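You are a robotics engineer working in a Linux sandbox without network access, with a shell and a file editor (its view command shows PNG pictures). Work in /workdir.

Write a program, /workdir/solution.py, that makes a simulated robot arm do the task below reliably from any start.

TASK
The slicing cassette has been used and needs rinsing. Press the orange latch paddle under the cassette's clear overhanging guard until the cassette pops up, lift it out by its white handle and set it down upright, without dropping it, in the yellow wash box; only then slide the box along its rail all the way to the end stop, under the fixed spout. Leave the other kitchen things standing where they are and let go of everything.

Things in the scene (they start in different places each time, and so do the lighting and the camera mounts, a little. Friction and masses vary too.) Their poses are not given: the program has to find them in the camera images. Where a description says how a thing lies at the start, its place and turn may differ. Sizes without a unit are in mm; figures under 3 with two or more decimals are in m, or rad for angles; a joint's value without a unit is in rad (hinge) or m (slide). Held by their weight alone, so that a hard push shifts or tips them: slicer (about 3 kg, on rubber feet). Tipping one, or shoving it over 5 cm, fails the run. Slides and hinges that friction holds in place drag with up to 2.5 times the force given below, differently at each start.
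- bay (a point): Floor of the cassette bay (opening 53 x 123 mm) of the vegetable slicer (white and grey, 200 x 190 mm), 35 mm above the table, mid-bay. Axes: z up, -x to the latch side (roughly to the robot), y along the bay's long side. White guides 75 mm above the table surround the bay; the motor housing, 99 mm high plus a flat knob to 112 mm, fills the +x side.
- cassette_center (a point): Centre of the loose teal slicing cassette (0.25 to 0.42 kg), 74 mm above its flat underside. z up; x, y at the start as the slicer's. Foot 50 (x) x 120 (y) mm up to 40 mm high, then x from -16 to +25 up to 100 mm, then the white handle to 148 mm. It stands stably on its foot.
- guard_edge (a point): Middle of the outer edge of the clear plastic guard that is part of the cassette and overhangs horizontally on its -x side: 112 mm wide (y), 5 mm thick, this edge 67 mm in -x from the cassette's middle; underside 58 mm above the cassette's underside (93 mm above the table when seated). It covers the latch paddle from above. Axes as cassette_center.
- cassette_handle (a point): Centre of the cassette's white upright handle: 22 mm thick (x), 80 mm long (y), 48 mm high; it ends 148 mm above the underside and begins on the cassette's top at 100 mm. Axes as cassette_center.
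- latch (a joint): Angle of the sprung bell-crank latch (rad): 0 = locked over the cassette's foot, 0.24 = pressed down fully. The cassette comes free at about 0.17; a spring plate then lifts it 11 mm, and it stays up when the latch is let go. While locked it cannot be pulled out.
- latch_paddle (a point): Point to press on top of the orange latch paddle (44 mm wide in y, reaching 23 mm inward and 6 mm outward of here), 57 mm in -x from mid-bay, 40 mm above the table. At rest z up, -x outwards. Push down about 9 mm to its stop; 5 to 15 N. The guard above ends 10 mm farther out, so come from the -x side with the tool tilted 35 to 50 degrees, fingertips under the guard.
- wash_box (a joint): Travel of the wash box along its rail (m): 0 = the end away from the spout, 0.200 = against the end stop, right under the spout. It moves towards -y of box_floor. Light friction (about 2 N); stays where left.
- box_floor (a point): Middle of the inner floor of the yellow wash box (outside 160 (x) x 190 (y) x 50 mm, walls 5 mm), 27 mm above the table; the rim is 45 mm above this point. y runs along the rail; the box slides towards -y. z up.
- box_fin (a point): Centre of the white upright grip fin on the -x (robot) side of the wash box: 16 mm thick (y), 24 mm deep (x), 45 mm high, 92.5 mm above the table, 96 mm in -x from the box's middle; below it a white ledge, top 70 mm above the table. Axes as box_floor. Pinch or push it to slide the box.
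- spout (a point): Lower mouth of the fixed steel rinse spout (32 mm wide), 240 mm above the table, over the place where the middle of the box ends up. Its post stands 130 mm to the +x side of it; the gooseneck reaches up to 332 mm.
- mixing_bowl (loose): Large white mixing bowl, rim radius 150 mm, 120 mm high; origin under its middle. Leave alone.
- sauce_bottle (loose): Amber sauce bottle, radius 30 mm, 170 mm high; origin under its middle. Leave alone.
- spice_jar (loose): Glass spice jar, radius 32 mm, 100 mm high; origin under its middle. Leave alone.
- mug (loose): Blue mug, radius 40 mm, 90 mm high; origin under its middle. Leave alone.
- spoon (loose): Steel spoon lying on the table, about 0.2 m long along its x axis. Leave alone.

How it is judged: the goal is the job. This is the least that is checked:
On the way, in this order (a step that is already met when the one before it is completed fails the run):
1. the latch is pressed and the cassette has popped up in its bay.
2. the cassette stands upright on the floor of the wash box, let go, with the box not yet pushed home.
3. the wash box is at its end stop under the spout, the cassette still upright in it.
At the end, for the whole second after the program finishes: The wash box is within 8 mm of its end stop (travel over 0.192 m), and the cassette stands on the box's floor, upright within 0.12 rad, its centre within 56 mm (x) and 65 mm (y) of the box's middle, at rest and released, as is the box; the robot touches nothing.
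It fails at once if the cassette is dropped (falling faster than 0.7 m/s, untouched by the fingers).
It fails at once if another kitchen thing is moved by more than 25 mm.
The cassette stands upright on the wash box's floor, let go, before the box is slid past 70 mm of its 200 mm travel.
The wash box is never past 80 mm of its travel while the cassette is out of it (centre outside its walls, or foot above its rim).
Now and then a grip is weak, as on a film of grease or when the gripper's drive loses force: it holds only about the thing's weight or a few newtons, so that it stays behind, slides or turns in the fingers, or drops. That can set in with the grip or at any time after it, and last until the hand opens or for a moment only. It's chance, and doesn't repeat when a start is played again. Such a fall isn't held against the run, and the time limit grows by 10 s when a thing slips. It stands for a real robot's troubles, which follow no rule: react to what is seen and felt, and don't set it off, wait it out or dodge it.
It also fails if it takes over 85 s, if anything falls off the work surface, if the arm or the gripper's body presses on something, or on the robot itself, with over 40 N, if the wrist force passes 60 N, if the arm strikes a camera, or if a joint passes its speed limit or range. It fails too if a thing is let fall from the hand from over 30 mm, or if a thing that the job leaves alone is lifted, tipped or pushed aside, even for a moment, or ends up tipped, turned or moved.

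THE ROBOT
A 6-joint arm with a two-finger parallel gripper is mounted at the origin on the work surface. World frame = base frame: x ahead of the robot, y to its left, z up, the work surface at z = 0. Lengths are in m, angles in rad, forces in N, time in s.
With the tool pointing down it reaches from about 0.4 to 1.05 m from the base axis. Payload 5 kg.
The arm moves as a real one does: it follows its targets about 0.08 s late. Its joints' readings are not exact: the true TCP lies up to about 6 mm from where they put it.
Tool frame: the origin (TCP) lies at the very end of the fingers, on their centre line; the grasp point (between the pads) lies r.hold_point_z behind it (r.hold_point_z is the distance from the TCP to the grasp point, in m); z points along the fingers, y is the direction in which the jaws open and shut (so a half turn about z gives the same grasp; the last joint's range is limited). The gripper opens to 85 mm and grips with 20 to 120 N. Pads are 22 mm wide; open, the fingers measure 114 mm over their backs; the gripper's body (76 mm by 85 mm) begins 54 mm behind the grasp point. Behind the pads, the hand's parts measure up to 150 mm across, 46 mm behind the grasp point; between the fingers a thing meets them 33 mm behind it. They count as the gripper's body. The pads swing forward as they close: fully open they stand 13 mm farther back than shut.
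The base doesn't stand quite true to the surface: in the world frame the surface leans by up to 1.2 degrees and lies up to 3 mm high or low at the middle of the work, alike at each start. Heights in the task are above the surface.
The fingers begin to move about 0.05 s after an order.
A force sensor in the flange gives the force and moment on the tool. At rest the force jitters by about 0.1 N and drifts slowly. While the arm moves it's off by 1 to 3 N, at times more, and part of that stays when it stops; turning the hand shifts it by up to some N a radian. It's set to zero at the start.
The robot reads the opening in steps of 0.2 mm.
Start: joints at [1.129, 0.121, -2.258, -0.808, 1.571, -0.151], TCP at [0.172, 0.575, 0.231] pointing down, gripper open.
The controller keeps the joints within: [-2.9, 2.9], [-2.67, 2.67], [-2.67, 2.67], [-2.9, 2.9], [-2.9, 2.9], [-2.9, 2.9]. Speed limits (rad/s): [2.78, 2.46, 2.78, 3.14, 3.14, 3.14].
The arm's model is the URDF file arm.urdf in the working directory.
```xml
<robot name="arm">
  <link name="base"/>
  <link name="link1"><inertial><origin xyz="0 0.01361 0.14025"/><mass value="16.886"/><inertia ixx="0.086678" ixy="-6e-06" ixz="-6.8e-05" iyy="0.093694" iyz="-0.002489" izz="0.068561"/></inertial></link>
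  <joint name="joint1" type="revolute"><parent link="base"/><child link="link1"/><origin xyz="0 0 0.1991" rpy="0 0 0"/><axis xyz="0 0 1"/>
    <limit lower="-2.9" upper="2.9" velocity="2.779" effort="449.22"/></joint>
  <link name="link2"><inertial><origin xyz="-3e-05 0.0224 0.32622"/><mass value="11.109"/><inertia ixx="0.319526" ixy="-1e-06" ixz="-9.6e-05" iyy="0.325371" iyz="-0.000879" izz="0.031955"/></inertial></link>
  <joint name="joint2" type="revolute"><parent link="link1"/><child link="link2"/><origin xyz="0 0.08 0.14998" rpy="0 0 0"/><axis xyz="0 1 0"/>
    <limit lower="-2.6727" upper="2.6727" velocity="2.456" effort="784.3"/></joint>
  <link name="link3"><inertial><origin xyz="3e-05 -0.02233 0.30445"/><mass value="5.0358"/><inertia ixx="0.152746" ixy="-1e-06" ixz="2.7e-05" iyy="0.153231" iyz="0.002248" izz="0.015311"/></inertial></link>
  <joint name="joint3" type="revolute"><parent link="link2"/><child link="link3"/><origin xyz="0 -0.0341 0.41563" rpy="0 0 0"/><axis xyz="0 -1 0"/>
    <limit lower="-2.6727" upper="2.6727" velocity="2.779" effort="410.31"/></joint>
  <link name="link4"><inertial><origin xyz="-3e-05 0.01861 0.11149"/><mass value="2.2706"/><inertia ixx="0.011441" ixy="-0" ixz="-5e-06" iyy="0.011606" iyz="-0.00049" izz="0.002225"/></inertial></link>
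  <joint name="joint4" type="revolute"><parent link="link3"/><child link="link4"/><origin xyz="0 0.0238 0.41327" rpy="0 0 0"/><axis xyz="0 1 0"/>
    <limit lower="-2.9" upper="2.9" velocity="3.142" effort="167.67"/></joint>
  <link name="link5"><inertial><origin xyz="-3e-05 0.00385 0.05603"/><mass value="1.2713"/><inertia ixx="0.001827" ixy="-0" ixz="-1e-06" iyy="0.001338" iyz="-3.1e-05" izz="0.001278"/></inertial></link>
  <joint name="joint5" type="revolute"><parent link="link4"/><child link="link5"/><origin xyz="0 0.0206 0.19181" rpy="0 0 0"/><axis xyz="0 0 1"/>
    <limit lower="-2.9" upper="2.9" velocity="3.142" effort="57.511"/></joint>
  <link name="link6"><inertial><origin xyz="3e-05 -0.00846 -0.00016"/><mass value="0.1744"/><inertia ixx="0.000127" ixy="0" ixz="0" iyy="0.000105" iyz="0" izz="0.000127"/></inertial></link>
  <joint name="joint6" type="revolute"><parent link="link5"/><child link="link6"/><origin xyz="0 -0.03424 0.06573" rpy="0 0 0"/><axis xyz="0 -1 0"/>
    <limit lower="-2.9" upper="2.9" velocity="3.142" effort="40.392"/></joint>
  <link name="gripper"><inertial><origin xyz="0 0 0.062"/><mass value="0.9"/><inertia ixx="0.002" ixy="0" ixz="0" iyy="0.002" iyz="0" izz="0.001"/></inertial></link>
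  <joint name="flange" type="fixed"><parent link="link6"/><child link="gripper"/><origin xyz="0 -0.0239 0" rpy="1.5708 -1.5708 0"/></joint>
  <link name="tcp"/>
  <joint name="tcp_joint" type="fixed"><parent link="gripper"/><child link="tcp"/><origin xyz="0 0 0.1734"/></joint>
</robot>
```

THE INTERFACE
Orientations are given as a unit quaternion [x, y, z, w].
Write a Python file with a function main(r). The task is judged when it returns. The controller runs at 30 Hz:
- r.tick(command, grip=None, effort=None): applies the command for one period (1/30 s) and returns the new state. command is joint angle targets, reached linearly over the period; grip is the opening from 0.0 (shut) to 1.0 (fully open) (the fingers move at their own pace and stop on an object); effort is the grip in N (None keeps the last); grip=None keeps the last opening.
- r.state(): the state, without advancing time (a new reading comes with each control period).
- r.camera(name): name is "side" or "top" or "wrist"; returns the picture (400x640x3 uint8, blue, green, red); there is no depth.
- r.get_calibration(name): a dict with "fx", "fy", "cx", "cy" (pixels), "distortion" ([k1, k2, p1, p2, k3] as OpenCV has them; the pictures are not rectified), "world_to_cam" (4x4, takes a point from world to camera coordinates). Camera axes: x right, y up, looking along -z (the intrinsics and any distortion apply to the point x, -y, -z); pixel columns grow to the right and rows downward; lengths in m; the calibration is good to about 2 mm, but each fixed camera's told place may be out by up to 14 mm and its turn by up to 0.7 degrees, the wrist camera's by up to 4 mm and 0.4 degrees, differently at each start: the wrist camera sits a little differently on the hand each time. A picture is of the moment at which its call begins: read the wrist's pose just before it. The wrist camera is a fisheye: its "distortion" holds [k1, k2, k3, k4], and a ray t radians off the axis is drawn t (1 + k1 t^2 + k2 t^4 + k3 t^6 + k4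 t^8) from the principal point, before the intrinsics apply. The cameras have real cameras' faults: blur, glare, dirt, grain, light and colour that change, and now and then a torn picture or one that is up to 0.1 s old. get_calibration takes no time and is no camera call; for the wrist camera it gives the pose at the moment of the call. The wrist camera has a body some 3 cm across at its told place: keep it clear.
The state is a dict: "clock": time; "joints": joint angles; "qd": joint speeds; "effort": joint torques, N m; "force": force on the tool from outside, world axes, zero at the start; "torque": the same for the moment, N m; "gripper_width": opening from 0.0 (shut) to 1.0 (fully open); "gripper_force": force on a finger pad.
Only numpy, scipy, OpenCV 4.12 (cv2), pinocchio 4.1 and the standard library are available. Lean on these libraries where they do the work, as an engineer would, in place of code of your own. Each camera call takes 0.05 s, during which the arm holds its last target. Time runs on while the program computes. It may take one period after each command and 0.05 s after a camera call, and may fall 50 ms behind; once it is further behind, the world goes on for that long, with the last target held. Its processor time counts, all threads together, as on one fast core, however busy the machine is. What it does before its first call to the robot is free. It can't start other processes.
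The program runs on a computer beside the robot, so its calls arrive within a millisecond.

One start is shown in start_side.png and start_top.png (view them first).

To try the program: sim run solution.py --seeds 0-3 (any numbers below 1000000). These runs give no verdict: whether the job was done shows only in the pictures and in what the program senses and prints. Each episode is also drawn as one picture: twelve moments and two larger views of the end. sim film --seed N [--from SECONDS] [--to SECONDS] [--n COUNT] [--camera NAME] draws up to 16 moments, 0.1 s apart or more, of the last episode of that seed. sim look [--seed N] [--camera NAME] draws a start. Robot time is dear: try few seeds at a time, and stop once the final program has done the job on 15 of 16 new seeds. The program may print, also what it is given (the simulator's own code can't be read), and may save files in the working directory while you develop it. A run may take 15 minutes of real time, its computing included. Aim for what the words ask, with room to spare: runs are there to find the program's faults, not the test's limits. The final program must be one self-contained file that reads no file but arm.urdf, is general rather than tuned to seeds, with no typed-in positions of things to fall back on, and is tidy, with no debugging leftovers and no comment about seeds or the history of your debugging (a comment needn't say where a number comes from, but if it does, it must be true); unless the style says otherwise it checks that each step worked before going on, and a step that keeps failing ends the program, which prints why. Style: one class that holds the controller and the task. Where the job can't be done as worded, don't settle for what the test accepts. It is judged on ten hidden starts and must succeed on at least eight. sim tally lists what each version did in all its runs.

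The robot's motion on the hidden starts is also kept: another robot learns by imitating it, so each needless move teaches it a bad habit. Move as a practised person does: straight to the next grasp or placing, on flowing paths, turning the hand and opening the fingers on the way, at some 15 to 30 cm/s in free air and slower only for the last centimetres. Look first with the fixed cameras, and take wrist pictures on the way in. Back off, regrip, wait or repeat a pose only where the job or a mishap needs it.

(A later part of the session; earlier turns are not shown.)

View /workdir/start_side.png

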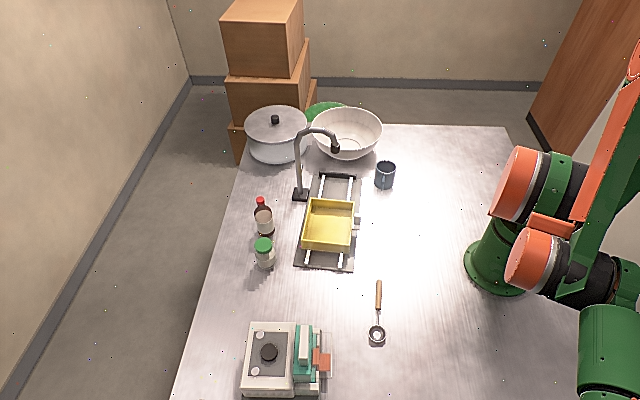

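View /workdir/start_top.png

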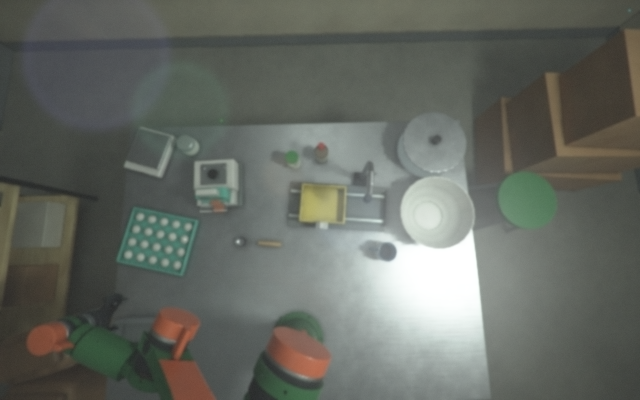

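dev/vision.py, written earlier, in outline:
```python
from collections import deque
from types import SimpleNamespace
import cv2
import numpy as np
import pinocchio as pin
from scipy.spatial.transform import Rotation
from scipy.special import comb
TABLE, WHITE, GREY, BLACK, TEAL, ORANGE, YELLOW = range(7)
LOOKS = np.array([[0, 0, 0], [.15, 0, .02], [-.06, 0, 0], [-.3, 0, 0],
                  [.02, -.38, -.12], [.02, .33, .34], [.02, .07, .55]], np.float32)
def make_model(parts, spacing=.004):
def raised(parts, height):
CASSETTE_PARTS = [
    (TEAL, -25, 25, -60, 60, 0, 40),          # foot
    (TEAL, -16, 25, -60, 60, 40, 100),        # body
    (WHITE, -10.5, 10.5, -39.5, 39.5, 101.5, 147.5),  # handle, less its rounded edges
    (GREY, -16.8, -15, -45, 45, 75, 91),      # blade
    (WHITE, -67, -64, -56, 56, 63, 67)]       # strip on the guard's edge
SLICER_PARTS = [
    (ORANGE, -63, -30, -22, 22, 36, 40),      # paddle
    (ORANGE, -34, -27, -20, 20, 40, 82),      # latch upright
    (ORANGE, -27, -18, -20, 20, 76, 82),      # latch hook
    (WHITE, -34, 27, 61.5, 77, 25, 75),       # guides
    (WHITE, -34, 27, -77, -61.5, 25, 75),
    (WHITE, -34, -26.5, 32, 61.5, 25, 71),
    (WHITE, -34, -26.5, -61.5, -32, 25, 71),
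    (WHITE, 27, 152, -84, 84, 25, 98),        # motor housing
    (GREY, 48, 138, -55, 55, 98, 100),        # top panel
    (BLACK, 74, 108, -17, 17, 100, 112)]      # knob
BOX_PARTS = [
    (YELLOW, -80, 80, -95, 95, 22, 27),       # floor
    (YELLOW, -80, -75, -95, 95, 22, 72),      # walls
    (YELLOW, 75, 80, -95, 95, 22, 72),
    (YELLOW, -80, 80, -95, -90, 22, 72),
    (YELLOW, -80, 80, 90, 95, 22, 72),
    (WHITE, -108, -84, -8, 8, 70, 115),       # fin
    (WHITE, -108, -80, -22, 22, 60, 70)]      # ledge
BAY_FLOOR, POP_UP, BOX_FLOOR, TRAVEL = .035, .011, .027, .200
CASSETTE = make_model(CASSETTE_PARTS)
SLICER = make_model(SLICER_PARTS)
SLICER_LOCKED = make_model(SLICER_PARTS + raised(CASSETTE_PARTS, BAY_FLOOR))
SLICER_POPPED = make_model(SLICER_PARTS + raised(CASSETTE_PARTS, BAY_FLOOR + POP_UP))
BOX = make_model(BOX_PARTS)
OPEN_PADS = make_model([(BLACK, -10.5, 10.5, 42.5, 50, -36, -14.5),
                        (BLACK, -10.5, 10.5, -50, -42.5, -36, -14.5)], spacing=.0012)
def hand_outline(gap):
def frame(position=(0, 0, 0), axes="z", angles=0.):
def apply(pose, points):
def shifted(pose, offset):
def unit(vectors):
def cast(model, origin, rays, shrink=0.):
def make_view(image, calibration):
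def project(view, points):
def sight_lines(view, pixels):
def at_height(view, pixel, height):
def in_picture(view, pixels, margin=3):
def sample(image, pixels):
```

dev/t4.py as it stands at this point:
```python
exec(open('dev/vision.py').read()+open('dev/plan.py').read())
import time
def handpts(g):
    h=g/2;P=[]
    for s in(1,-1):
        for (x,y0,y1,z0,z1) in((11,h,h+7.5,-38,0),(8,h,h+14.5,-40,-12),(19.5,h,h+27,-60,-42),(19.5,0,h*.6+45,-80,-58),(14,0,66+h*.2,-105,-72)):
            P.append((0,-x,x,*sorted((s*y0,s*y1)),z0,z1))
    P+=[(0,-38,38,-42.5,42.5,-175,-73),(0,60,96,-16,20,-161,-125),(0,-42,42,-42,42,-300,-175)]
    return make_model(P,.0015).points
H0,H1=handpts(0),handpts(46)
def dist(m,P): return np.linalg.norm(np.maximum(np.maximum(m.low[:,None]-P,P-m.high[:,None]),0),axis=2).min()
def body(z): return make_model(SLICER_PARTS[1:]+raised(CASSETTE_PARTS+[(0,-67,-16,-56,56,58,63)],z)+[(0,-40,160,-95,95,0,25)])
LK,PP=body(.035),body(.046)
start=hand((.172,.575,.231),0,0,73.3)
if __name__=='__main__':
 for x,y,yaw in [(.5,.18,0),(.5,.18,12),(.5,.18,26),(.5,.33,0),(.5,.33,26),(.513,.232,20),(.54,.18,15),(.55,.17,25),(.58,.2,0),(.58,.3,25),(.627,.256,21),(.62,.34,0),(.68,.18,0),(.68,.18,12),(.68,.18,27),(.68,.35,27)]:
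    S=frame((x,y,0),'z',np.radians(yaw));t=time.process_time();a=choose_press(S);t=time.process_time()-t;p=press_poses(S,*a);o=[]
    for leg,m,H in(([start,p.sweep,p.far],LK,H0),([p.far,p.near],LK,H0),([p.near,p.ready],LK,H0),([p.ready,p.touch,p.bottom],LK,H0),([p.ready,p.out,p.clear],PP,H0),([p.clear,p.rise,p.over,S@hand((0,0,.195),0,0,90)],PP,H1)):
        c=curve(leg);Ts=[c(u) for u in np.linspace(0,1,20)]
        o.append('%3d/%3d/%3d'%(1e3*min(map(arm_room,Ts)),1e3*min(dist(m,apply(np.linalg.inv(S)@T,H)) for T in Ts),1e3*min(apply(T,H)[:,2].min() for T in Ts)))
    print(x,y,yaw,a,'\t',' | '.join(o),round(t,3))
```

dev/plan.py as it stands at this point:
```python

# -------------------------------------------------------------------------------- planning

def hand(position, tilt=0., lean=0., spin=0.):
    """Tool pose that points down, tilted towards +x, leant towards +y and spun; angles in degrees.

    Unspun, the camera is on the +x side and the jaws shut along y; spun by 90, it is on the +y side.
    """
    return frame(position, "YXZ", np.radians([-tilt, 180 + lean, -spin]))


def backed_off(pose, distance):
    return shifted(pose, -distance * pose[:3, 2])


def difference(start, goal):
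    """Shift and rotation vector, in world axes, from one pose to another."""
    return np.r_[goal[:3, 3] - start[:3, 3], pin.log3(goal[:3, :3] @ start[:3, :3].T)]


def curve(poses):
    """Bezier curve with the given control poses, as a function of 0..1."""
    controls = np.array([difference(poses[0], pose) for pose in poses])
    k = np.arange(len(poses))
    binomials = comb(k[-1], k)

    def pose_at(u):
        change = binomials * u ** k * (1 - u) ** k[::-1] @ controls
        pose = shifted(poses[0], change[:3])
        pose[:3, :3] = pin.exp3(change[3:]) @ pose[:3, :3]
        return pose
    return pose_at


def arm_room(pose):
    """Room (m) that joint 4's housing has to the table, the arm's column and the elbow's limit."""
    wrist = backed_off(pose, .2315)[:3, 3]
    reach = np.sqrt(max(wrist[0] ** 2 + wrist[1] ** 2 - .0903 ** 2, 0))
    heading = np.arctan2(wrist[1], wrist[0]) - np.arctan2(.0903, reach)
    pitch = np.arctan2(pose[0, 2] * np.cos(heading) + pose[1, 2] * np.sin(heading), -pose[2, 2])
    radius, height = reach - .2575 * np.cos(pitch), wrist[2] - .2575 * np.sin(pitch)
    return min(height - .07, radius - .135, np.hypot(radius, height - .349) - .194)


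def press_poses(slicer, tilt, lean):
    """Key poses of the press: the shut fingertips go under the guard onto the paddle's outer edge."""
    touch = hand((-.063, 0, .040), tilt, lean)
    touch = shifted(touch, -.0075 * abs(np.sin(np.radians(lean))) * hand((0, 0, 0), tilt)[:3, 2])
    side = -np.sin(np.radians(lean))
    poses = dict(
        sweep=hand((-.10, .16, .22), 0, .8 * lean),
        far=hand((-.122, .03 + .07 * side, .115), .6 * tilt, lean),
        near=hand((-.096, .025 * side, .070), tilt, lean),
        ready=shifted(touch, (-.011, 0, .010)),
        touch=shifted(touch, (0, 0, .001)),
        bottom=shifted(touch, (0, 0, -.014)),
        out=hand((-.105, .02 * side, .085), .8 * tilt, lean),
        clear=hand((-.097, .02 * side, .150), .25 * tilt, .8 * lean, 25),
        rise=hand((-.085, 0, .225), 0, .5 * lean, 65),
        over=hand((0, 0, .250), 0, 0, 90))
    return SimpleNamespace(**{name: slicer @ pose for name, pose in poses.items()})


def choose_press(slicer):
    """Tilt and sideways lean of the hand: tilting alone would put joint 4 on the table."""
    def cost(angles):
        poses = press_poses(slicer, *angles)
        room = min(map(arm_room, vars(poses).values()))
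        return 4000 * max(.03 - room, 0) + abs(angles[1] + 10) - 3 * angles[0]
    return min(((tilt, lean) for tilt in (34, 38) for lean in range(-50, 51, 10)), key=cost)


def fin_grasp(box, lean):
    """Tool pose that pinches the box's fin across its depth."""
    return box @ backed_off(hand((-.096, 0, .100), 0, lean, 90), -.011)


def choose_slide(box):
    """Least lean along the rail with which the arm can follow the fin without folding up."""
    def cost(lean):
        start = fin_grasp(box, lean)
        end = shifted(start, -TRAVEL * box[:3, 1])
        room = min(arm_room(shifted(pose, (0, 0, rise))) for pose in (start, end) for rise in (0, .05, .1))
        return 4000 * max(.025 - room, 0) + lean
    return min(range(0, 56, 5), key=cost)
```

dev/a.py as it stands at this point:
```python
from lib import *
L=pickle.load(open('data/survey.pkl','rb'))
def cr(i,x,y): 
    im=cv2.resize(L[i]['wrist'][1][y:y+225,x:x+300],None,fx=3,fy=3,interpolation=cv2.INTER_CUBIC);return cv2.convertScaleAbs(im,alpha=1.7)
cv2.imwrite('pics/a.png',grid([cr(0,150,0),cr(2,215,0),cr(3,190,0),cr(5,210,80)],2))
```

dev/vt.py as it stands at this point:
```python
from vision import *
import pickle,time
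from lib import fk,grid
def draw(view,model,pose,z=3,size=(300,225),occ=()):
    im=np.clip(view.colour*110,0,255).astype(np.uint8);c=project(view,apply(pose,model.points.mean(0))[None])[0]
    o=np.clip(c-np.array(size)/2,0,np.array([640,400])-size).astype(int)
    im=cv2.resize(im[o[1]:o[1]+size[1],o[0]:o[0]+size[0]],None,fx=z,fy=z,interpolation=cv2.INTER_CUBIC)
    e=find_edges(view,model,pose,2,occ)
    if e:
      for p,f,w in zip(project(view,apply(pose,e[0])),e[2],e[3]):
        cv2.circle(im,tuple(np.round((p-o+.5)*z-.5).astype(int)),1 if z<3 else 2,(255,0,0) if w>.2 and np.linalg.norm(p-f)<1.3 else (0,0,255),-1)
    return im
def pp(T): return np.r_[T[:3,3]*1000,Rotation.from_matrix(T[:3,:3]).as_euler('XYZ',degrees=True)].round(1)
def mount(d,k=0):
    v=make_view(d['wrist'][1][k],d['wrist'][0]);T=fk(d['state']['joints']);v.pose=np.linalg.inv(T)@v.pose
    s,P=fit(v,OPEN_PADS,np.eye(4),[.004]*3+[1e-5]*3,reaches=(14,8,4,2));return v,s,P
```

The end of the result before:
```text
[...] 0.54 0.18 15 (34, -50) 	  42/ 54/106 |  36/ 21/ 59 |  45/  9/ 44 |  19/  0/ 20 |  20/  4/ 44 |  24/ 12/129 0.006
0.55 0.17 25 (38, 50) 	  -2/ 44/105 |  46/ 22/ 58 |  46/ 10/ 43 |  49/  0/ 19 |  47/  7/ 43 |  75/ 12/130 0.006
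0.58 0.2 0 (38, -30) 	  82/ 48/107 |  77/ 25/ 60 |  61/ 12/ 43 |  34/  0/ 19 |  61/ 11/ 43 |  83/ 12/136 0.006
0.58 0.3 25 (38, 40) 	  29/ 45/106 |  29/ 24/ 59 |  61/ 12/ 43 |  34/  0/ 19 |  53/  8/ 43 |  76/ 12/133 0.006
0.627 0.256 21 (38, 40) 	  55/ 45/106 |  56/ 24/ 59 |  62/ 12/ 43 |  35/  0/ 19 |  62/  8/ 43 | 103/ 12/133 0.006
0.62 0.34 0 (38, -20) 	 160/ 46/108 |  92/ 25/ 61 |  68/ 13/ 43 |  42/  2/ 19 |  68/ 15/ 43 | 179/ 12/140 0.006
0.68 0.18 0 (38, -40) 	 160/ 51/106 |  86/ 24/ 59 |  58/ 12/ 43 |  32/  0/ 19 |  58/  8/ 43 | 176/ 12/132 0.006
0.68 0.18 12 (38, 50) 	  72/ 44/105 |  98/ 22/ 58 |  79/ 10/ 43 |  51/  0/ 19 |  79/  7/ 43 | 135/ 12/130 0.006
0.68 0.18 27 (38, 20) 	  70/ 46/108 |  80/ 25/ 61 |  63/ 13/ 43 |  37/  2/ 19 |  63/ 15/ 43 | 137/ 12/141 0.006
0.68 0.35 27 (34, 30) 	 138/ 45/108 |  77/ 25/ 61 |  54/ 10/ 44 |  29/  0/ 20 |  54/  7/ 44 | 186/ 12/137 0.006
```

```bash
cd /workdir; python3 - <<'E'
s=open('dev/plan.py').read()
s=s.replace('''    touch = hand((-.063, 0, .040), tilt, lean)
    touch = shifted(touch, -.0075 * abs(np.sin(np.radians(lean))) * hand((0, 0, 0), tilt)[:3, 2])
    side = -np.sin(np.radians(lean))
''','''    side = -np.sin(np.radians(lean))
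    untilted = hand((0, 0, 0), tilt)
    touch = shifted(hand((-.063, .011 * side, .040), tilt, lean), apply(untilted, (-.002, 0, -.0075 * abs(side))))
''').replace('untilted','upright').replace('upright','unleant')
s=s.replace("max(.03 - room, 0) + abs(angles[1] + 10) - 3 * angles[0]","max(.022 - room, 0) + abs(angles[1] + 8) - 2 * angles[0]").replace("(34, 38) for lean in range(-50, 51, 10)","(35, 40) for lean in range(-50, 51, 5)")
s=s.replace("(-.096, .025 * side","(-.096, .035 * side").replace("(-.105, .02 * side, .085)","(-.108, .035 * side, .080)").replace("(-.097, .02 * side, .150)","(-.097, .035 * side, .150)")
open('dev/plan.py','w').write(s)
E
python3 dev/t4.py; sed -i 's/(0,-38,38,-42.5,42.5,-175,-73)/(0,-38,38,-42.5,42.5,-175,-95),(0,-28,28,-42.5,42.5,-95,-85),(0,-19,19,-42.5,42.5,-85,-73)/' dev/t4.py; python3 dev/t4.py | cut -d'|' -f 3-5
cat > dev/ctl.py <<'E'

# ------------------------------------------------------------------------------------- job

PERIOD = 1 / 30
FAST, TURN_RATE = .28, 1.5                       # m/s and rad/s of the tool in free air
JOINT_RANGE = np.array([2.9, 2.67, 2.67, 2.9, 2.9, 2.9]) - .01
JOINT_STEP = .6 * PERIOD * np.array([2.78, 2.46, 2.78, 3.14, 3.14, 3.14])
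SMOOTHING = np.hanning(12)[1:-1] / np.hanning(12).sum()
FULL_GAP, HANDLE_GAP, FIN_GAP = .085, .046, .042
HANDLE_GRASP = hand((0, 0, .108), spin=90)       # in the cassette's frame
PLACE = frame((.022, 0, BOX_FLOOR))              # in the box's frame; keeps the guard off the fin

# How far a pose may be out before a fit: x, y, z and the turns about them.
ON_TABLE = (.03, .03, .002, .005, .005, .3)
NEARBY = (.02, .02, .008, .008, .008, .1)
LOOSE = (.02, .02, .02, .1, .1, .1)


class RinseJob:
    """The arm's controller and the steps of the task."""

    def __init__(self, robot):
        self.robot = robot
        self.arm = pin.buildModelFromUrdf("arm.urdf")
        self.arm_data = self.arm.createData()
        self.tcp = self.arm.getFrameId("tcp")
        self.state = robot.state()
        self.gap, self.effort = FULL_GAP, 60
        self.mount_error = np.zeros(3)
        self.slicer = self.box = self.cassette = None
        self.halt()

    # ---- motion: set-points pass through a moving average, so one move flows into the next

    def forward(self, joints):
        pin.framesForwardKinematics(self.arm, self.arm_data, np.asarray(joints))
        return self.arm_data.oMf[self.tcp].homogeneous

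    def inverse(self, pose, joints):
        for _ in range(4):
            error = difference(self.forward(joints), pose)
            jacobian = pin.computeFrameJacobian(self.arm, self.arm_data, joints, self.tcp, pin.LOCAL_WORLD_ALIGNED)
            joints = joints + np.linalg.solve(jacobian.T @ jacobian + 1e-5 * np.eye(6), jacobian.T @ error)
        return joints

    @property
    def pose(self):
        return self.forward(self.state["joints"])

    @property
    def aim(self):
        return self.forward(self.set_points[-1])

    @property
    def width(self):
        return FULL_GAP * self.state["gripper_width"]

    def halt(self):
        """Drop the motion that is still under way and stay where the arm is."""
        self.set_points = deque([np.array(self.state["joints"])] * len(SMOOTHING), len(SMOOTHING))

    def tick(self, joints=None):
        self.set_points.append(self.set_points[-1] if joints is None else joints)
        self.state = self.robot.tick(SMOOTHING @ np.array(self.set_points), self.gap / FULL_GAP, self.effort)

    def move(self, *poses, speed=FAST, until=None):
        """Curve past the first poses to the last without stopping there; True if until cut it short."""
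        path = curve([self.aim, *poses])
        u = 0.
        while u < 1:
            joints, probe = self.set_points[-1], path(u + .01)
            change = difference(path(u), probe)
            periods = max(np.linalg.norm(change[:3]) / speed / PERIOD,
                          np.linalg.norm(change[3:]) / TURN_RATE / PERIOD,
                          np.abs((self.inverse(probe, joints) - joints) / JOINT_STEP).max(), 1e-6)
            u += (1 - u) / max(round((1 - u) * periods / .01), 1) + 1e-9
            joints = self.inverse(path(u), joints)
            if (np.abs(joints) > JOINT_RANGE).any():
                raise RuntimeError("the move leaves the joints' range")
            self.tick(joints)
            if until and until():
                return True
        return False

    def settle(self, until=None):
        """Let the arm come to rest at its aim; True if until cut it short."""
        for _ in range(len(SMOOTHING)):
            self.tick()
            if until and until():
                return True
        return False

    def feels(self, direction, force):
        """Test for a push along direction that has grown by force from now."""
        before = np.array(self.state["force"])
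        return lambda: (self.state["force"] - before) @ direction > force

    def grip(self, effort):
        """Shut the fingers until they stop."""
        self.gap, self.effort = 0., effort
        widths = []
        while len(widths) < 6 or (widths[-3] - widths[-1] > .0005 and len(widths) < 45):
            self.tick()
            widths.append(self.width)

    def release(self, gap):
        self.gap = gap
        free = min(self.width + .006, gap - .002)
        for _ in range(30):
            self.tick()
            if self.width > free:
                return
        raise RuntimeError("the fingers do not open")

    # ---- looking

    def view(self, name):
        calibration = self.robot.get_calibration(name)
        return make_view(self.robot.camera(name), calibration)

    def wrist_view(self):
        """A wrist picture, with the tool's pose and the hand's outline at that moment."""
        self.state = self.robot.state()
        view = self.view("wrist")
        view.tool = self.pose
        view.pose = shifted(view.pose, -view.tool[:3, :3] @ self.mount_error)
        view.hand = [(hand_outline(self.width), view.tool)]
        return view

    def calibrate_wrist(self):
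        """Measure how far the wrist camera is from its told place, from where it sees the open pads."""
        for _ in range(3):
            view = self.wrist_view()
            share, seen = fit(view, OPEN_PADS, view.tool, [.004] * 3 + [1e-5] * 3, reaches=(14, 8, 4, 2))
            error = (np.linalg.inv(view.tool) @ seen)[:3, 3]
            if share > .3 and np.linalg.norm(error) < .008:
                self.mount_error = error
                return

    def survey(self):
        """Find the slicer and the wash box with the fixed cameras."""
        def find(view, model, colours, height):
            score, pose = max((match(view, model, frame((*spot[:2], 0), "z", yaw), .06)
                               for spot in colour_spots(view, colours, height, len(colours) + 1)
                               for yaw in np.radians([-36, -18, 0, 18, 36])), key=lambda found: found[0])
            share, pose = fit(view, model, pose, ON_TABLE, reaches=(6, 4, 3, 2))
            return pose if score > .5 and share > .35 else None

        for name in ("side", "top") * 3:
            view = self.view(name)
            self.slicer = find(view, SLICER_LOCKED, (TEAL, ORANGE), .1)
            self.box = find(view, BOX, (YELLOW,), .04)
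            if self.slicer is not None and self.box is not None:
                return
        raise RuntimeError("the fixed cameras do not show the slicer and the wash box")

    def sight(self, model, pose, occluders=(), reach=0.):
        """Pose of a thing on the table from a new wrist picture, or None if the picture doesn't fit."""
        view = self.wrist_view()
        if reach:
            pose = match(view, model, pose, reach)[1]
        share, seen = fit(view, model, pose, NEARBY, view.hand + list(occluders), (12, 6, 3, 2))
        return seen if share > .45 else None

    def confirm(self, model, pose, occluders=(), tolerance=.0025):
        """Look until two sightings in a row agree, since a picture can be stale or torn."""
        for attempt in range(8):
            seen = self.sight(model, pose, occluders, reach=.025 * (attempt > 1))
            if seen is not None:
                if np.linalg.norm(seen[:3, 3] - pose[:3, 3]) < tolerance:
                    return seen
                pose = seen
            for _ in range(3):
                self.tick()
        raise RuntimeError("the wrist pictures do not agree on where the next thing is")

    # ---- steps

    def unlatch(self):
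        angles = choose_press(self.slicer)
        first_guess = self.slicer
        poses = press_poses(self.slicer, *angles)
        self.gap, self.effort = 0., 100
        self.move(poses.sweep, poses.far)
        seen = self.sight(SLICER_LOCKED, self.slicer, reach=.04)
        self.slicer = self.slicer if seen is None else seen
        self.move(press_poses(self.slicer, *angles).near, speed=.16)
        self.slicer = self.confirm(SLICER_LOCKED, self.slicer, tolerance=.004)
        self.box = shifted(self.box, self.slicer[:3, 3] - first_guess[:3, 3])
        for attempt in range(3):
            self.move(press_poses(self.slicer, *angles).ready, speed=.10)
            self.slicer = self.confirm(SLICER_LOCKED, self.slicer)
            poses = press_poses(self.slicer, *angles)
            stopped = self.feels(self.slicer[:3, 2], 20 + 4 * attempt)
            if (self.move(poses.touch, speed=.05, until=stopped)
                    or self.move(poses.bottom, speed=.025, until=stopped) or self.settle(stopped)):
                self.halt()
            self.move(poses.touch, poses.ready, speed=.10)
            self.move(poses.out, poses.clear, speed=.22)
            if self.has_popped_up():
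                self.gap = HANDLE_GAP
                return poses.rise, poses.over
            self.move(poses.near, speed=.16)
        raise RuntimeError("the cassette does not pop up when the latch is pressed")

    def has_popped_up(self):
        for _ in range(4):
            view = self.wrist_view()
            slicer = fit(view, SLICER, self.slicer, NEARBY, view.hand + [(CASSETTE, self.slicer @ frame((0, 0, BAY_FLOOR + POP_UP / 2)))], (12, 6, 3))[1]
            locked, popped = (fit(view, model, slicer, NEARBY, view.hand, (4, 2))[0] for model in (SLICER_LOCKED, SLICER_POPPED))
            if max(locked, popped) > .5 and abs(popped - locked) > .06:
                self.cassette = self.slicer @ frame((0, 0, BAY_FLOOR + POP_UP))
                return popped > locked
            for _ in range(3):
                self.tick()
        raise RuntimeError("cannot see whether the cassette has popped up")

    def transfer(self, way):
        self.move(*way, backed_off(self.cassette @ HANDLE_GRASP, .045))
        self.slicer = self.confirm(SLICER_POPPED, self.slicer, tolerance=.005)
        self.cassette = self.slicer @ frame((0, 0, BAY_FLOOR + POP_UP))
        grasp = self.cassette @ HANDLE_GRASP
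        self.move(grasp, speed=.13)
        for _ in range(6):
            self.tick()
        self.grip(70)
        view = self.wrist_view()
        held = np.linalg.inv(view.tool) @ fit(view, CASSETTE, self.cassette, LOOSE, view.hand)[1]
        self.move(backed_off(grasp, .05), speed=.12)
        view = self.wrist_view()
        fit(view, CASSETTE, view.tool @ held, LOOSE, view.hand)
        place = self.box @ PLACE @ HANDLE_GRASP
        top = backed_off(grasp, .09)
        inward = min((place[:3, 3] - top[:3, 3]) @ self.box[:3, 0], 0) * self.box[:3, 0]
        self.move(top, shifted(top, inward - .04 * self.box[:3, 1]), shifted(backed_off(place, .085), .05 * self.box[:3, 1]))
        self.move(backed_off(place, .08), backed_off(place, .05), speed=.2)
        self.box = self.confirm(BOX, self.box, [(CASSETTE, self.pose @ held)], .012)
        place = self.box @ PLACE @ HANDLE_GRASP
        self.move(backed_off(place, .008), speed=.12)
        landed = self.feels(self.box[:3, 2], 7)
        if self.move(backed_off(place, -.012), speed=.03, until=landed) or self.settle(landed):
            self.halt()
        self.cassette = self.pose @ held
        self.release(FIN_GAP)

    def slide(self):
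        inside = [(CASSETTE, self.cassette)]
        self.box = self.confirm(BOX, self.box, inside, .012)
        lean = choose_slide(self.box)
        grasp = fin_grasp(self.box, lean)
        self.move(backed_off(self.aim, .03), speed=.2)
        top = backed_off(self.aim, .05)
        self.move(top, shifted(grasp, (0, 0, .125)), shifted(grasp, (0, 0, .04)))
        self.box = self.confirm(BOX, self.box, inside, .004)
        grasp = fin_grasp(self.box, lean)
        self.move(grasp, speed=.13)
        for _ in range(6):
            self.tick()
        self.grip(30)
        along = -self.box[:3, 1]
        stopped = self.feels(-along, 12)
        if (self.move(shifted(grasp, (TRAVEL - .015) * along), speed=.18, until=stopped)
                or self.move(shifted(grasp, (TRAVEL + .01) * along), speed=.03, until=stopped) or self.settle(stopped)):
            self.halt()
        print('travel', (self.pose - grasp)[:3, 3] @ along, lean)
        self.release(FIN_GAP)
        self.move(shifted(self.aim, (0, 0, .06)), speed=.18)
        self.settle()

    def run(self):
        try:
            self.survey()
            self.calibrate_wrist()
            self.transfer(self.unlatch())
            self.slide()
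        except RuntimeError as reason:
            print(f"Stopped: {reason}.")
            self.settle()


def main(r):
    RinseJob(r).run()
E
cat dev/vision.py dev/plan.py dev/ctl.py > solution.py
cat > dev/hook.py <<'E'


# ---- development logging
import pickle as _pk, sys as _sys
_L=dict(ticks=[],pics=[],fits=[])
class _R:
    def __init__(s,r): s.r=r;s.c={};s.t=0
    def state(s): return s.r.state()
    def get_calibration(s,n): s.c[n]=s.r.get_calibration(n);return s.c[n]
    def camera(s,n):
        st=s.r.state();im=s.r.camera(n);_L['pics'].append((n,st,s.c[n],im));return im
    def tick(s,q,g=None,e=None):
        g,e=_inject(s,g,e)
        st=s.r.tick(q,g,e);f=_sys._getframe(1);names=[]
        while f and f.f_code.co_name!='run': names.append(f.f_code.co_name+':%d'%f.f_lineno);f=f.f_back
        _L['ticks'].append((np.array(q),g,st,names[1:]));return st
def _inject(s,g,e): return g,e
_fit=fit
def fit(view,model,pose,*a,**k):
    o=_fit(view,model,pose,*a,**k)
    _L['fits'].append((len(_L['pics'])-1,([n for n,v in globals().items() if v is model]+['?'])[0],pose,o,view.pose,getattr(view,'tool',None)));return o
def main(r):
    import traceback
    try: RinseJob(_R(r)).run()
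    finally: _pk.dump(_L,open('data/run_%s.pkl'%_TAG,'wb'))
E
cat > dev/go.sh <<'E'
#!/bin/bash
# usage: go.sh seed...   (INJ=file adds a fault injector)
cd /workdir
for s in "$@"; do (cat solution.py dev/hook.py $INJ; echo "_TAG='new'") > dev/logged.py; rm -f data/run_new.pkl; sim run dev/logged.py --seeds $s | grep -v '^1 run'; mv data/run_new.pkl data/run_$s.pkl; done
E
chmod +x dev/go.sh; sed -i 's/^from vision import \*/import sys;sys.path.insert(0,"\/workdir")\nfrom solution import */' dev/vt.py
cat > dev/show.py <<'E'
from vt import *
import solution as S
s=sys.argv[1];L=pickle.load(open(f'data/run_{s}.pkl','rb'))
if len(sys.argv)==2:
    out={}
    for i,n,p0,(q,P),vp,tool in L['fits']:
        nm,st,c,im=L['pics'][i];print(i,'%.2f'%st['clock'],nm,n,'%.2f'%q,pp(P),pp(HANDLE_GRASP@np.linalg.inv(tool)@P) if n=='CASSETTE' and tool is not None else '')
        if n!='?':v=make_view(im,c);v.pose=vp;out[i]=draw(v,getattr(S,n),P,1,(480,340))
    cv2.imwrite('pics/a.png',grid(list(out.values()),4))
else:
    a,b,k=float(sys.argv[2]),float(sys.argv[3]),int(sys.argv[4]);pv=None
    for j,(q,g,st,nm) in enumerate(L['ticks']):
        p=fk(st['joints'])[:3,3];v=0 if pv is None else np.linalg.norm(p-pv[0])/(st['clock']-pv[1]);pv=(p,st['clock'])
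        if a<=st['clock']<=b and j%k==0:print('%.2f'%st['clock'],(p*1e3).round(1),'v%3d'%(v*1e3),'F',st['force'].round(1),'w%.1f gf%.0f'%(st['gripper_width']*85,st['gripper_force']),*nm[:0:-1][-2:])
E
dev/go.sh 1; python3 dev/show.py 1;python3 dev/show.py 1 0 30 3
```

```text
0.5 0.18 0 (40, -45) 	  88/ 53/106 |  42/ 25/ 59 |  43/ 15/ 42 |  57/  6/ 18 |  28/ 15/ 42 |  42/ 12/130 0.011
0.5 0.18 12 (40, -50) 	  33/ 54/105 |  16/ 25/ 57 |  32/ 15/ 40 |  36/  6/ 16 |  -2/ 15/ 40 |   4/ 12/129 0.012
0.5 0.18 26 (35, 50) 	 -33/ 44/106 |  14/ 25/ 59 |  13/ 12/ 42 |  14/  2/ 18 |  14/ 11/ 42 |  42/ 12/130 0.011
0.5 0.33 0 (40, -15) 	  70/ 47/108 |  68/ 25/ 61 |  63/ 17/ 41 |  36/  8/ 17 |  52/ 21/ 41 |  72/ 12/141 0.011
0.5 0.33 26 (35, -45) 	  70/ 52/106 |  64/ 25/ 59 |  56/ 12/ 42 |  30/  1/ 18 |  53/ 10/ 42 |  64/ 12/130 0.011
0.513 0.232 20 (35, -50) 	  41/ 54/106 |  34/ 25/ 59 |  53/ 12/ 42 |  27/  2/ 18 |  19/ 11/ 42 |  24/ 12/129 0.011
0.54 0.18 15 (35, -50) 	  40/ 54/106 |  36/ 25/ 59 |  45/ 12/ 42 |  19/  2/ 18 |  23/ 11/ 42 |  27/ 12/129 0.011
0.55 0.17 25 (40, 45) 	 -11/ 44/106 |  18/ 25/ 59 |  21/ 15/ 42 |  31/  6/ 18 |  25/ 15/ 42 |  62/ 12/132 0.011
0.58 0.2 0 (35, -15) 	  44/ 46/109 |  44/ 25/ 62 |  46/ 13/ 42 |  21/  2/ 18 |  41/ 16/ 42 |  58/ 12/141 0.011
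0.58 0.3 25 (35, 25) 	  22/ 45/108 |  22/ 25/ 61 |  47/ 12/ 42 |  21/  1/ 18 |  47/ 12/ 42 |  67/ 12/139 0.012
0.627 0.256 21 (35, 25) 	  46/ 45/108 |  46/ 25/ 61 |  47/ 12/ 42 |  22/  1/ 18 |  47/ 12/ 42 |  94/ 12/139 0.012
0.62 0.34 0 (35, -10) 	 146/ 47/109 |  81/ 25/ 62 |  58/ 14/ 42 |  33/  4/ 18 |  58/ 19/ 42 | 160/ 12/143 0.012
0.68 0.18 0 (35, -25) 	 139/ 46/108 |  71/ 25/ 61 |  47/ 12/ 42 |  22/  1/ 18 |  47/ 12/ 42 | 156/ 12/138 0.011
0.68 0.18 12 (35, 30) 	  73/ 45/107 |  70/ 25/ 60 |  46/ 12/ 42 |  20/  1/ 18 |  46/ 11/ 42 | 120/ 12/137 0.012
0.68 0.18 27 (35, 10) 	  67/ 47/109 |  73/ 25/ 62 |  54/ 14/ 42 |  29/  4/ 18 |  54/ 19/ 42 | 128/ 12/146 0.012
0.68 0.35 27 (35, 30) 	 137/ 45/107 |  72/ 25/ 60 |  48/ 12/ 42 |  23/  1/ 18 |  48/ 11/ 42 | 187/ 12/137 0.011
  43/ 15/ 42 |  57/ 14/ 18 |  28/ 20/ 42 
  32/ 15/ 41 |  36/ 14/ 17 |  -2/ 20/ 41 
  13/ 12/ 42 |  14/ 11/ 18 |  14/ 17/ 42 
  63/ 17/ 41 |  36/ 14/ 17 |  52/ 21/ 41 
  56/ 12/ 42 |  30/ 11/ 18 |  53/ 19/ 42 
  53/ 12/ 42 |  27/ 11/ 18 |  19/ 19/ 42 
  45/ 12/ 42 |  19/ 11/ 18 |  23/ 19/ 42 
  21/ 15/ 42 |  31/ 14/ 18 |  25/ 19/ 42 
  46/ 13/ 42 |  21/ 11/ 18 |  41/ 19/ 42 
  47/ 12/ 42 |  21/ 11/ 18 |  47/ 19/ 42 
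  47/ 12/ 42 |  22/ 11/ 18 |  47/ 19/ 42 
  58/ 14/ 42 |  33/ 11/ 18 |  58/ 19/ 42 
  47/ 12/ 42 |  22/ 11/ 18 |  47/ 19/ 42 
  46/ 12/ 42 |  20/ 11/ 18 |  46/ 18/ 42 
  54/ 14/ 42 |  29/ 11/ 18 |  54/ 19/ 42 
  48/ 12/ 42 |  23/ 11/ 18 |  48/ 18/ 42 
seed 1: stopped at 11.50 s: the force at the wrist passed 60 N (11.5 s)
  peaks (forces smoothed over 0.04 s; joint_speed as a share of its limit): {'wrist_N': 63.75, 'joint_speed': 0.69}
seed 1 drawn, picture: /workdir/pics/film_17_1.png
0 0.00 side SLICER_LOCKED 0.91 [627.5 253.5  -1.   -0.   -0.   21.8] 
0 0.00 side BOX 0.99 [ 506.  -118.2   -0.7    0.     0.     2.6] 
1 0.05 wrist OPEN_PADS 0.54 [169.1 573.8 232.9 180.   -0.  -73.3] 
2 2.00 wrist SLICER_LOCKED 0.81 [635.2 250.7  -4.7   0.1  -0.1  21.6] 
3 2.45 wrist SLICER_LOCKED 0.86 [634.7 250.6  -5.8  -0.   -0.   21.6] 
4 2.80 wrist SLICER_LOCKED 0.85 [634.4 250.5  -6.2  -0.1  -0.1  21.6] 
5 4.88 wrist SLICER 0.89 [635.  250.5  -5.6  -0.2  -0.1  21.9] 
5 4.88 wrist SLICER_LOCKED 0.63 [635.7 250.2  -6.2  -0.7   0.4  22. ] 
5 4.88 wrist SLICER_POPPED 0.87 [635.3 250.1  -5.5  -0.7   0.4  21.9] 
6 5.77 wrist SLICER_POPPED 0.83 [635.  250.9  -6.4  -0.3   0.2  21.5] 
7 6.65 wrist CASSETTE 0.94 [636.2 250.4  41.7  -0.6  -0.3  21.7] [ 0.7 -1.2  0.7 -0.4 -0.2  0.1]
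8 7.13 wrist CASSETTE 0.91 [635.7 251.   63.1  -0.1   0.   21.6] [ 1.  -0.4  0.2  0.1 -0.3  0.2]
9 8.78 wrist BOX 0.92 [ 510.  -125.8   -4.8   -0.3   -0.1    2. ] 
10 9.90 wrist BOX 0.78 [ 510.2 -124.7   -4.8   -0.3   -0.1    2.2] 
11 10.72 wrist BOX 0.73 [ 509.5 -123.6   -7.    -0.3   -0.1    1.7] 
0.13 [172.  574.8 231.2] v  0 F [-0.1  0.1 -0.1] w85.0 gf0 unlatch:571
0.23 [172.6 574.8 231.5] v 16 F [-0.5  0.2 -0.5] w75.1 gf0 unlatch:571
0.33 [178.9 572.3 232.4] v108 F [-2.   1.1  0.8] w61.2 gf0 unlatch:571
0.43 [196.2 560.2 231.1] v256 F [-1.   0.5 -0.2] w46.2 gf0 unlatch:571
0.53 [219.6 542.2 229.2] v304 F [-2.   1.   0.4] w30.8 gf0 unlatch:571
0.63 [243.2 524.4 228. ] v290 F [-1.4 -0.  -1.8] w14.8 gf0 unlatch:571
0.73 [266.  507.6 226.5] v281 F [-1.8 -0.1 -2.4] w0.6 gf0 unlatch:571
0.83 [288.  490.5 224. ] v280 F [-2.  -1.2 -0.5] w0.0 gf0 unlatch:571
0.93 [309.6 472.9 221.4] v279 F [-2.8 -1.1 -1.6] w0.0 gf0 unlatch:571
1.03 [330.9 455.  218.5] v280 F [-2.6 -2.2  0.2] w0.0 gf0 unlatch:571
1.13 [351.8 436.6 214.7] v280 F [-3.4 -1.2 -1.5] w0.0 gf0 unlatch:571
1.23 [372.1 417.8 210.1] v280 F [-3.1 -1.1 -1.8] w0.0 gf0 unlatch:571
1.33 [391.8 398.5 204.9] v280 F [-2.2 -2.  -0.9] w0.0 gf0 unlatch:571
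1.43 [410.8 378.9 199. ] v279 F [-1.5 -0.6 -3.2] w0.0 gf0 unlatch:571
1.53 [429.1 358.8 192.4] v279 F [-4.1 -0.9 -1.8] w0.0 gf0 unlatch:571
1.63 [446.3 338.1 185. ] v279 F [-4.6 -0.9 -3. ] w0.0 gf0 unlatch:571
1.73 [462.5 317.  176.5] v279 F [-4.4 -1.3 -2.8] w0.0 gf0 unlatch:571
1.83 [477.3 295.4 167. ] v278 F [-4.5 -1.7 -1.2] w0.0 gf0 unlatch:571
1.93 [490.7 273.2 156.4] v282 F [-3.2 -1.5 -3.5] w0.0 gf0 unlatch:571
2.08 [504.3 240.9 135.4] v267 F [-3.6 -2.5 -4. ] w0.0 gf0 unlatch:574
2.18 [509.3 228.1 126.6] v163 F [-4.3 -0.7 -4.1] w0.0 gf0 unlatch:574
2.28 [519.6 212.7 122.3] v194 F [-4.3 -2.7 -2. ] w0.0 gf0 unlatch:574
2.38 [527.5 204.3 107.9] v186 F [-4.9 -2.3 -3.5] w0.0 gf0 unlatch:574
2.53 [536.2 202.4  79.4] v208 F [-5.3 -1.6 -5.3] w0.0 gf0 unlatch:578
2.63 [540.4 202.5  70.2] v 86 F [-5.6 -2.  -4.4] w0.0 gf0 unlatch:578
2.73 [550.3 202.5  66.3] v129 F [-5.5 -3.  -3.3] w0.0 gf0 unlatch:578
2.88 [556.2 207.3  48.6] v109 F [-5.4 -2.2 -6.3] w0.0 gf0 unlatch:582
2.98 [559.1 211.8  49.7] v 69 F [-6.  -2.6 -5.2] w0.0 gf0 unlatch:582
3.08 [565.6 216.9  51.6] v 87 F [-5.4 -2.3 -4.9] w0.0 gf0 unlatch:582
3.18 [571.  219.9  48. ] v 70 F [-4.9 -2.2 -4.7] w0.0 gf0 unlatch:583
3.28 [572.8 220.9  41.4] v 66 F [-4.7 -1.9 -5.2] w0.0 gf0 unlatch:583
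3.38 [573.6 221.4  36.4] v 42 F [-5.2 -2.7 -5.1] w0.0 gf0 unlatch:583
3.48 [574.2 221.6  33.3] v 28 F [-4.2 -1.9 -2.1] w-0.0 gf1 unlatch:583
3.58 [574.4 221.6  31.3] v 19 F [-7.  -2.8 -0.2] w-0.0 gf3 unlatch:583
3.68 [574.2 221.6  28.9] v 26 F [-9.6 -4.7  0.5] w-0.0 gf4 unlatch:583
3.78 [574.1 221.6  26.2] v 26 F [-11.5  -5.7   0.3] w-0.0 gf4 unlatch:583
3.88 [574.  221.6  23.6] v 25 F [-12.3  -7.4   1. ] w-0.0 gf5 unlatch:583
3.98 [574.  221.6  21.9] v 10 F [-15.  -10.3  14. ] w-0.0 gf11 unlatch:583
4.08 [574.1 221.6  21.7] v  1 F [-16.7 -11.   15.6] w-0.0 gf12 unlatch:585
4.18 [574.2 221.6  22.3] v  9 F [-17.3 -10.2   7. ] w-0.0 gf9 unlatch:585
4.28 [573.2 221.6  24.7] v 41 F [-4.9 -4.2 -1.5] w-0.0 gf2 unlatch:585
4.38 [570.5 220.8  32.3] v100 F [-4.7 -1.4 -5.1] w-0.0 gf0 unlatch:586
4.48 [564.3 217.8  41.3] v114 F [-4.6 -1.7 -4.5] w0.0 gf0 unlatch:586
4.58 [554.2 211.6  47. ] v144 F [-5. -3. -5.] w0.0 gf0 unlatch:586
4.68 [545.1 205.3  60.8] v204 F [-4.8 -3.6 -6.3] w0.0 gf0 unlatch:586
4.78 [543.8 201.4  84.8] v254 F [-4.5 -3.5 -4.5] w0.0 gf0 unlatch:586
4.88 [546.7 199.9 107.8] v212 F [-3.1 -3.1 -2.6] w0.0 gf0 unlatch:586
5.03 [552.5 200.9 135.8] v 67 F [-2.8 -2.7  1.2] w6.0 gf0 transfer:606
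5.13 [545.4 200.2 133.8] v 67 F [-2.3 -2.6 -5.7] w20.8 gf0 transfer:606
5.23 [549.6 203.9 154.5] v271 F [-1.2 -0.2 -3. ] w35.5 gf0 transfer:606
5.33 [557.  209.  177.2] v213 F [-1.6 -2.2 -1.2] w46.0 gf0 transfer:606
5.43 [563.1 214.1 190.9] v142 F [ 0.1 -1.5 -2.6] w46.0 gf0 transfer:606
5.53 [571.1 219.8 201. ] v145 F [ 1.4 -0.2 -1. ] w46.0 gf0 transfer:606
5.63 [582.3 226.2 210.9] v171 F [ 2.   1.3 -0.8] w46.0 gf0 transfer:606
5.73 [596.4 233.3 219.7] v185 F [ 1.   2.7 -0. ] w46.0 gf0 transfer:606
5.88 [616.3 244.2 221.1] v111 F [ 1.8  3.3 -0. ] w46.0 gf0 transfer:610
5.98 [626.8 247.3 212.6] v163 F [0.6 2.1 0.9] w46.0 gf0 transfer:610
6.08 [634.6 251.8 194. ] v232 F [4.2 3.7 1.5] w46.0 gf0 transfer:610
6.18 [634.1 251.9 171.3] v204 F [ 2.7  3.7 -0.9] w46.0 gf0
6.28 [633.5 251.5 157.3] v112 F [ 2.1  3.8 -0.9] w46.0 gf0
6.38 [634.2 251.6 149.6] v 63 F [ 2.1  3.7 -0.1] w46.0 gf0 transfer:613
6.48 [634.2 251.6 146.2] v 15 F [ 3.1  3.5 -1. ] w35.3 gf0 transfer:613
6.58 [634.8 251.7 147.6] v 23 F [ 4.9  4.9 -3.7] w21.2 gf71 transfer:613
6.73 [635.4 251.8 149.6] v  8 F [ 3.8  4.7 -3.7] w21.2 gf69 transfer:616
6.83 [635.4 251.7 149.7] v  0 F [ 3.7  5.  -3.8] w21.2 gf69 transfer:616
6.93 [634.8 251.5 150.1] v 17 F [ 6.2  5.4 -5. ] w21.2 gf69 transfer:616
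7.03 [634.  251.3 156.4] v 94 F [ 6.3  5.1 -6.2] w21.2 gf69 transfer:616
7.13 [635.1 251.6 170.9] v164 F [ 5.1  6.  -3.5] w21.2 gf69 transfer:616
7.28 [636.5 251.7 189.6] v 71 F [-2.2  1.  -4.4] w21.2 gf70 transfer:622
7.38 [633.7 250.6 197.2] v103 F [ 2.2  3.8 -5.1] w21.2 gf70 transfer:622
7.48 [626.4 244.5 212.3] v216 F [ 4.4  5.3 -2.4] w21.2 gf70 transfer:622
7.58 [609.8 228.9 227.7] v300 F [ 2.6  4.7 -2.2] w21.2 gf70 transfer:622
7.68 [589.5 206.1 235.2] v316 F [ 1.7  2.2 -1.7] w21.2 gf70 transfer:622
7.78 [573.5 180.6 236.7] v296 F [ 1.3  2.1 -1.9] w21.2 gf70 transfer:622
7.88 [562.  153.9 235.4] v289 F [ 2.   3.5 -3.4] w21.2 gf70 transfer:622
7.98 [553.1 126.8 233.4] v285 F [ 1.6  3.2 -1.8] w21.2 gf70 transfer:622
8.08 [546.1  99.4 231.6] v281 F [ 1.4  2.9 -2.8] w21.2 gf70 transfer:622
8.18 [541.1  71.8 229.9] v281 F [ 1.7  2.8 -3.5] w21.2 gf70 transfer:622
8.28 [537.5  43.9 228. ] v281 F [ 0.9  3.3 -2.2] w21.2 gf70 transfer:622
8.38 [535.2  16.  225.9] v281 F [ 1.4  2.8 -2.1] w21.2 gf70 transfer:622
8.48 [534.2 -12.4 224.1] v289 F [ 2.3  3.1 -3.8] w21.2 gf70 transfer:623
8.58 [533.7 -42.1 221.7] v300 F [ 1.8  3.  -3.1] w21.2 gf70 transfer:623
8.68 [533.3 -70.4 218. ] v272 F [ 1.7  1.4 -3.9] w21.2 gf70 transfer:623
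8.78 [534.6 -93.1 214. ] v211 F [ 2.   1.3 -3. ] w21.2 gf70 transfer:623
8.93 [ 535.8 -110.   203. ] v102 F [ 0.5  2.6 -4.3] w21.2 gf70 transfer:626
9.03 [ 538.9 -118.5  193.5] v149 F [ 2.2  1.1 -1.6] w21.2 gf70 transfer:626
9.13 [ 537.6 -122.3  175.4] v200 F [ 1.7  1.5 -2.5] w21.2 gf70 transfer:626
9.23 [ 534.6 -122.3  157.9] v156 F [ 1.9  1.9 -3.5] w21.2 gf70 transfer:628
9.33 [ 533.4 -122.8  146.1] v106 F [ 1.5  1.5 -3. ] w21.2 gf70 transfer:628
9.43 [ 532.5 -123.3  137.2] v 78 F [ 1.7  1.7 -3.2] w21.2 gf70 transfer:628
9.53 [ 532.1 -123.6  132.8] v 26 F [ 1.   2.1 -3.5] w21.2 gf70 transfer:628
9.63 [ 533.  -124.3  132.4] v 13 F [ 1.4  1.9 -2.6] w21.2 gf70 transfer:628
9.73 [ 533.6 -124.7  131.3] v 21 F [ 1.7  1.9 -1.9] w21.2 gf70 transfer:628
9.83 [ 534.4 -125.2  129.6] v 14 F [ 2.1  1.2 -0.3] w22.5 gf0 transfer:631
9.98 [ 533.7 -124.9  130.4] v 21 F [ 1.6  1.9 -0.1] w41.7 gf0 slide:638
10.08 [ 534.2 -125.1  132. ] v  9 F [2.3 1.6 0.5] w41.9 gf0 slide:638
10.18 [ 532.  -124.2  133. ] v 39 F [ 2.3  2.2 -0.4] w41.9 gf0 slide:640
10.28 [ 528.6 -123.1  141.9] v135 F [ 2.7  1.4 -1.3] w41.9 gf0 slide:640
10.38 [ 524.1 -122.2  162.2] v238 F [ 3.5  2.6 -0.8] w41.9 gf0 slide:640
10.48 [ 510.2 -122.6  184.5] v274 F [4.3 1.3 1.4] w41.9 gf0 slide:640
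10.58 [ 485.2 -124.2  196.7] v282 F [2.3 2.  0.6] w41.9 gf0 slide:640
10.68 [ 458.5 -126.   194.9] v265 F [ 0.5 -0.6  0.8] w41.9 gf0 slide:640
10.83 [ 431.4 -128.5  174.4] v181 F [ 0.   1.2 -0.4] w41.9 gf0 slide:643
10.93 [ 424.4 -128.5  155.3] v232 F [2.  0.3 0.6] w41.9 gf0 slide:643
11.03 [ 417.  -127.2  128.4] v289 F [ 0.5 -1.  -1. ] w41.9 gf0 slide:643
11.13 [ 411.7 -122.8  105.3] v204 F [ 1.   0.6 -3.3] w41.9 gf0
11.23 [ 411.5 -121.9   92.1] v107 F [ 1.4  0.4 -2. ] w41.9 gf0
11.33 [ 411.7 -121.6   83.7] v 75 F [ 1.8  0.8 -1.8] w41.9 gf0 slide:646
11.43 [ 411.  -120.7   79.7] v 17 F [ 1.1 -0.  -2.9] w31.2 gf0 slide:646
```

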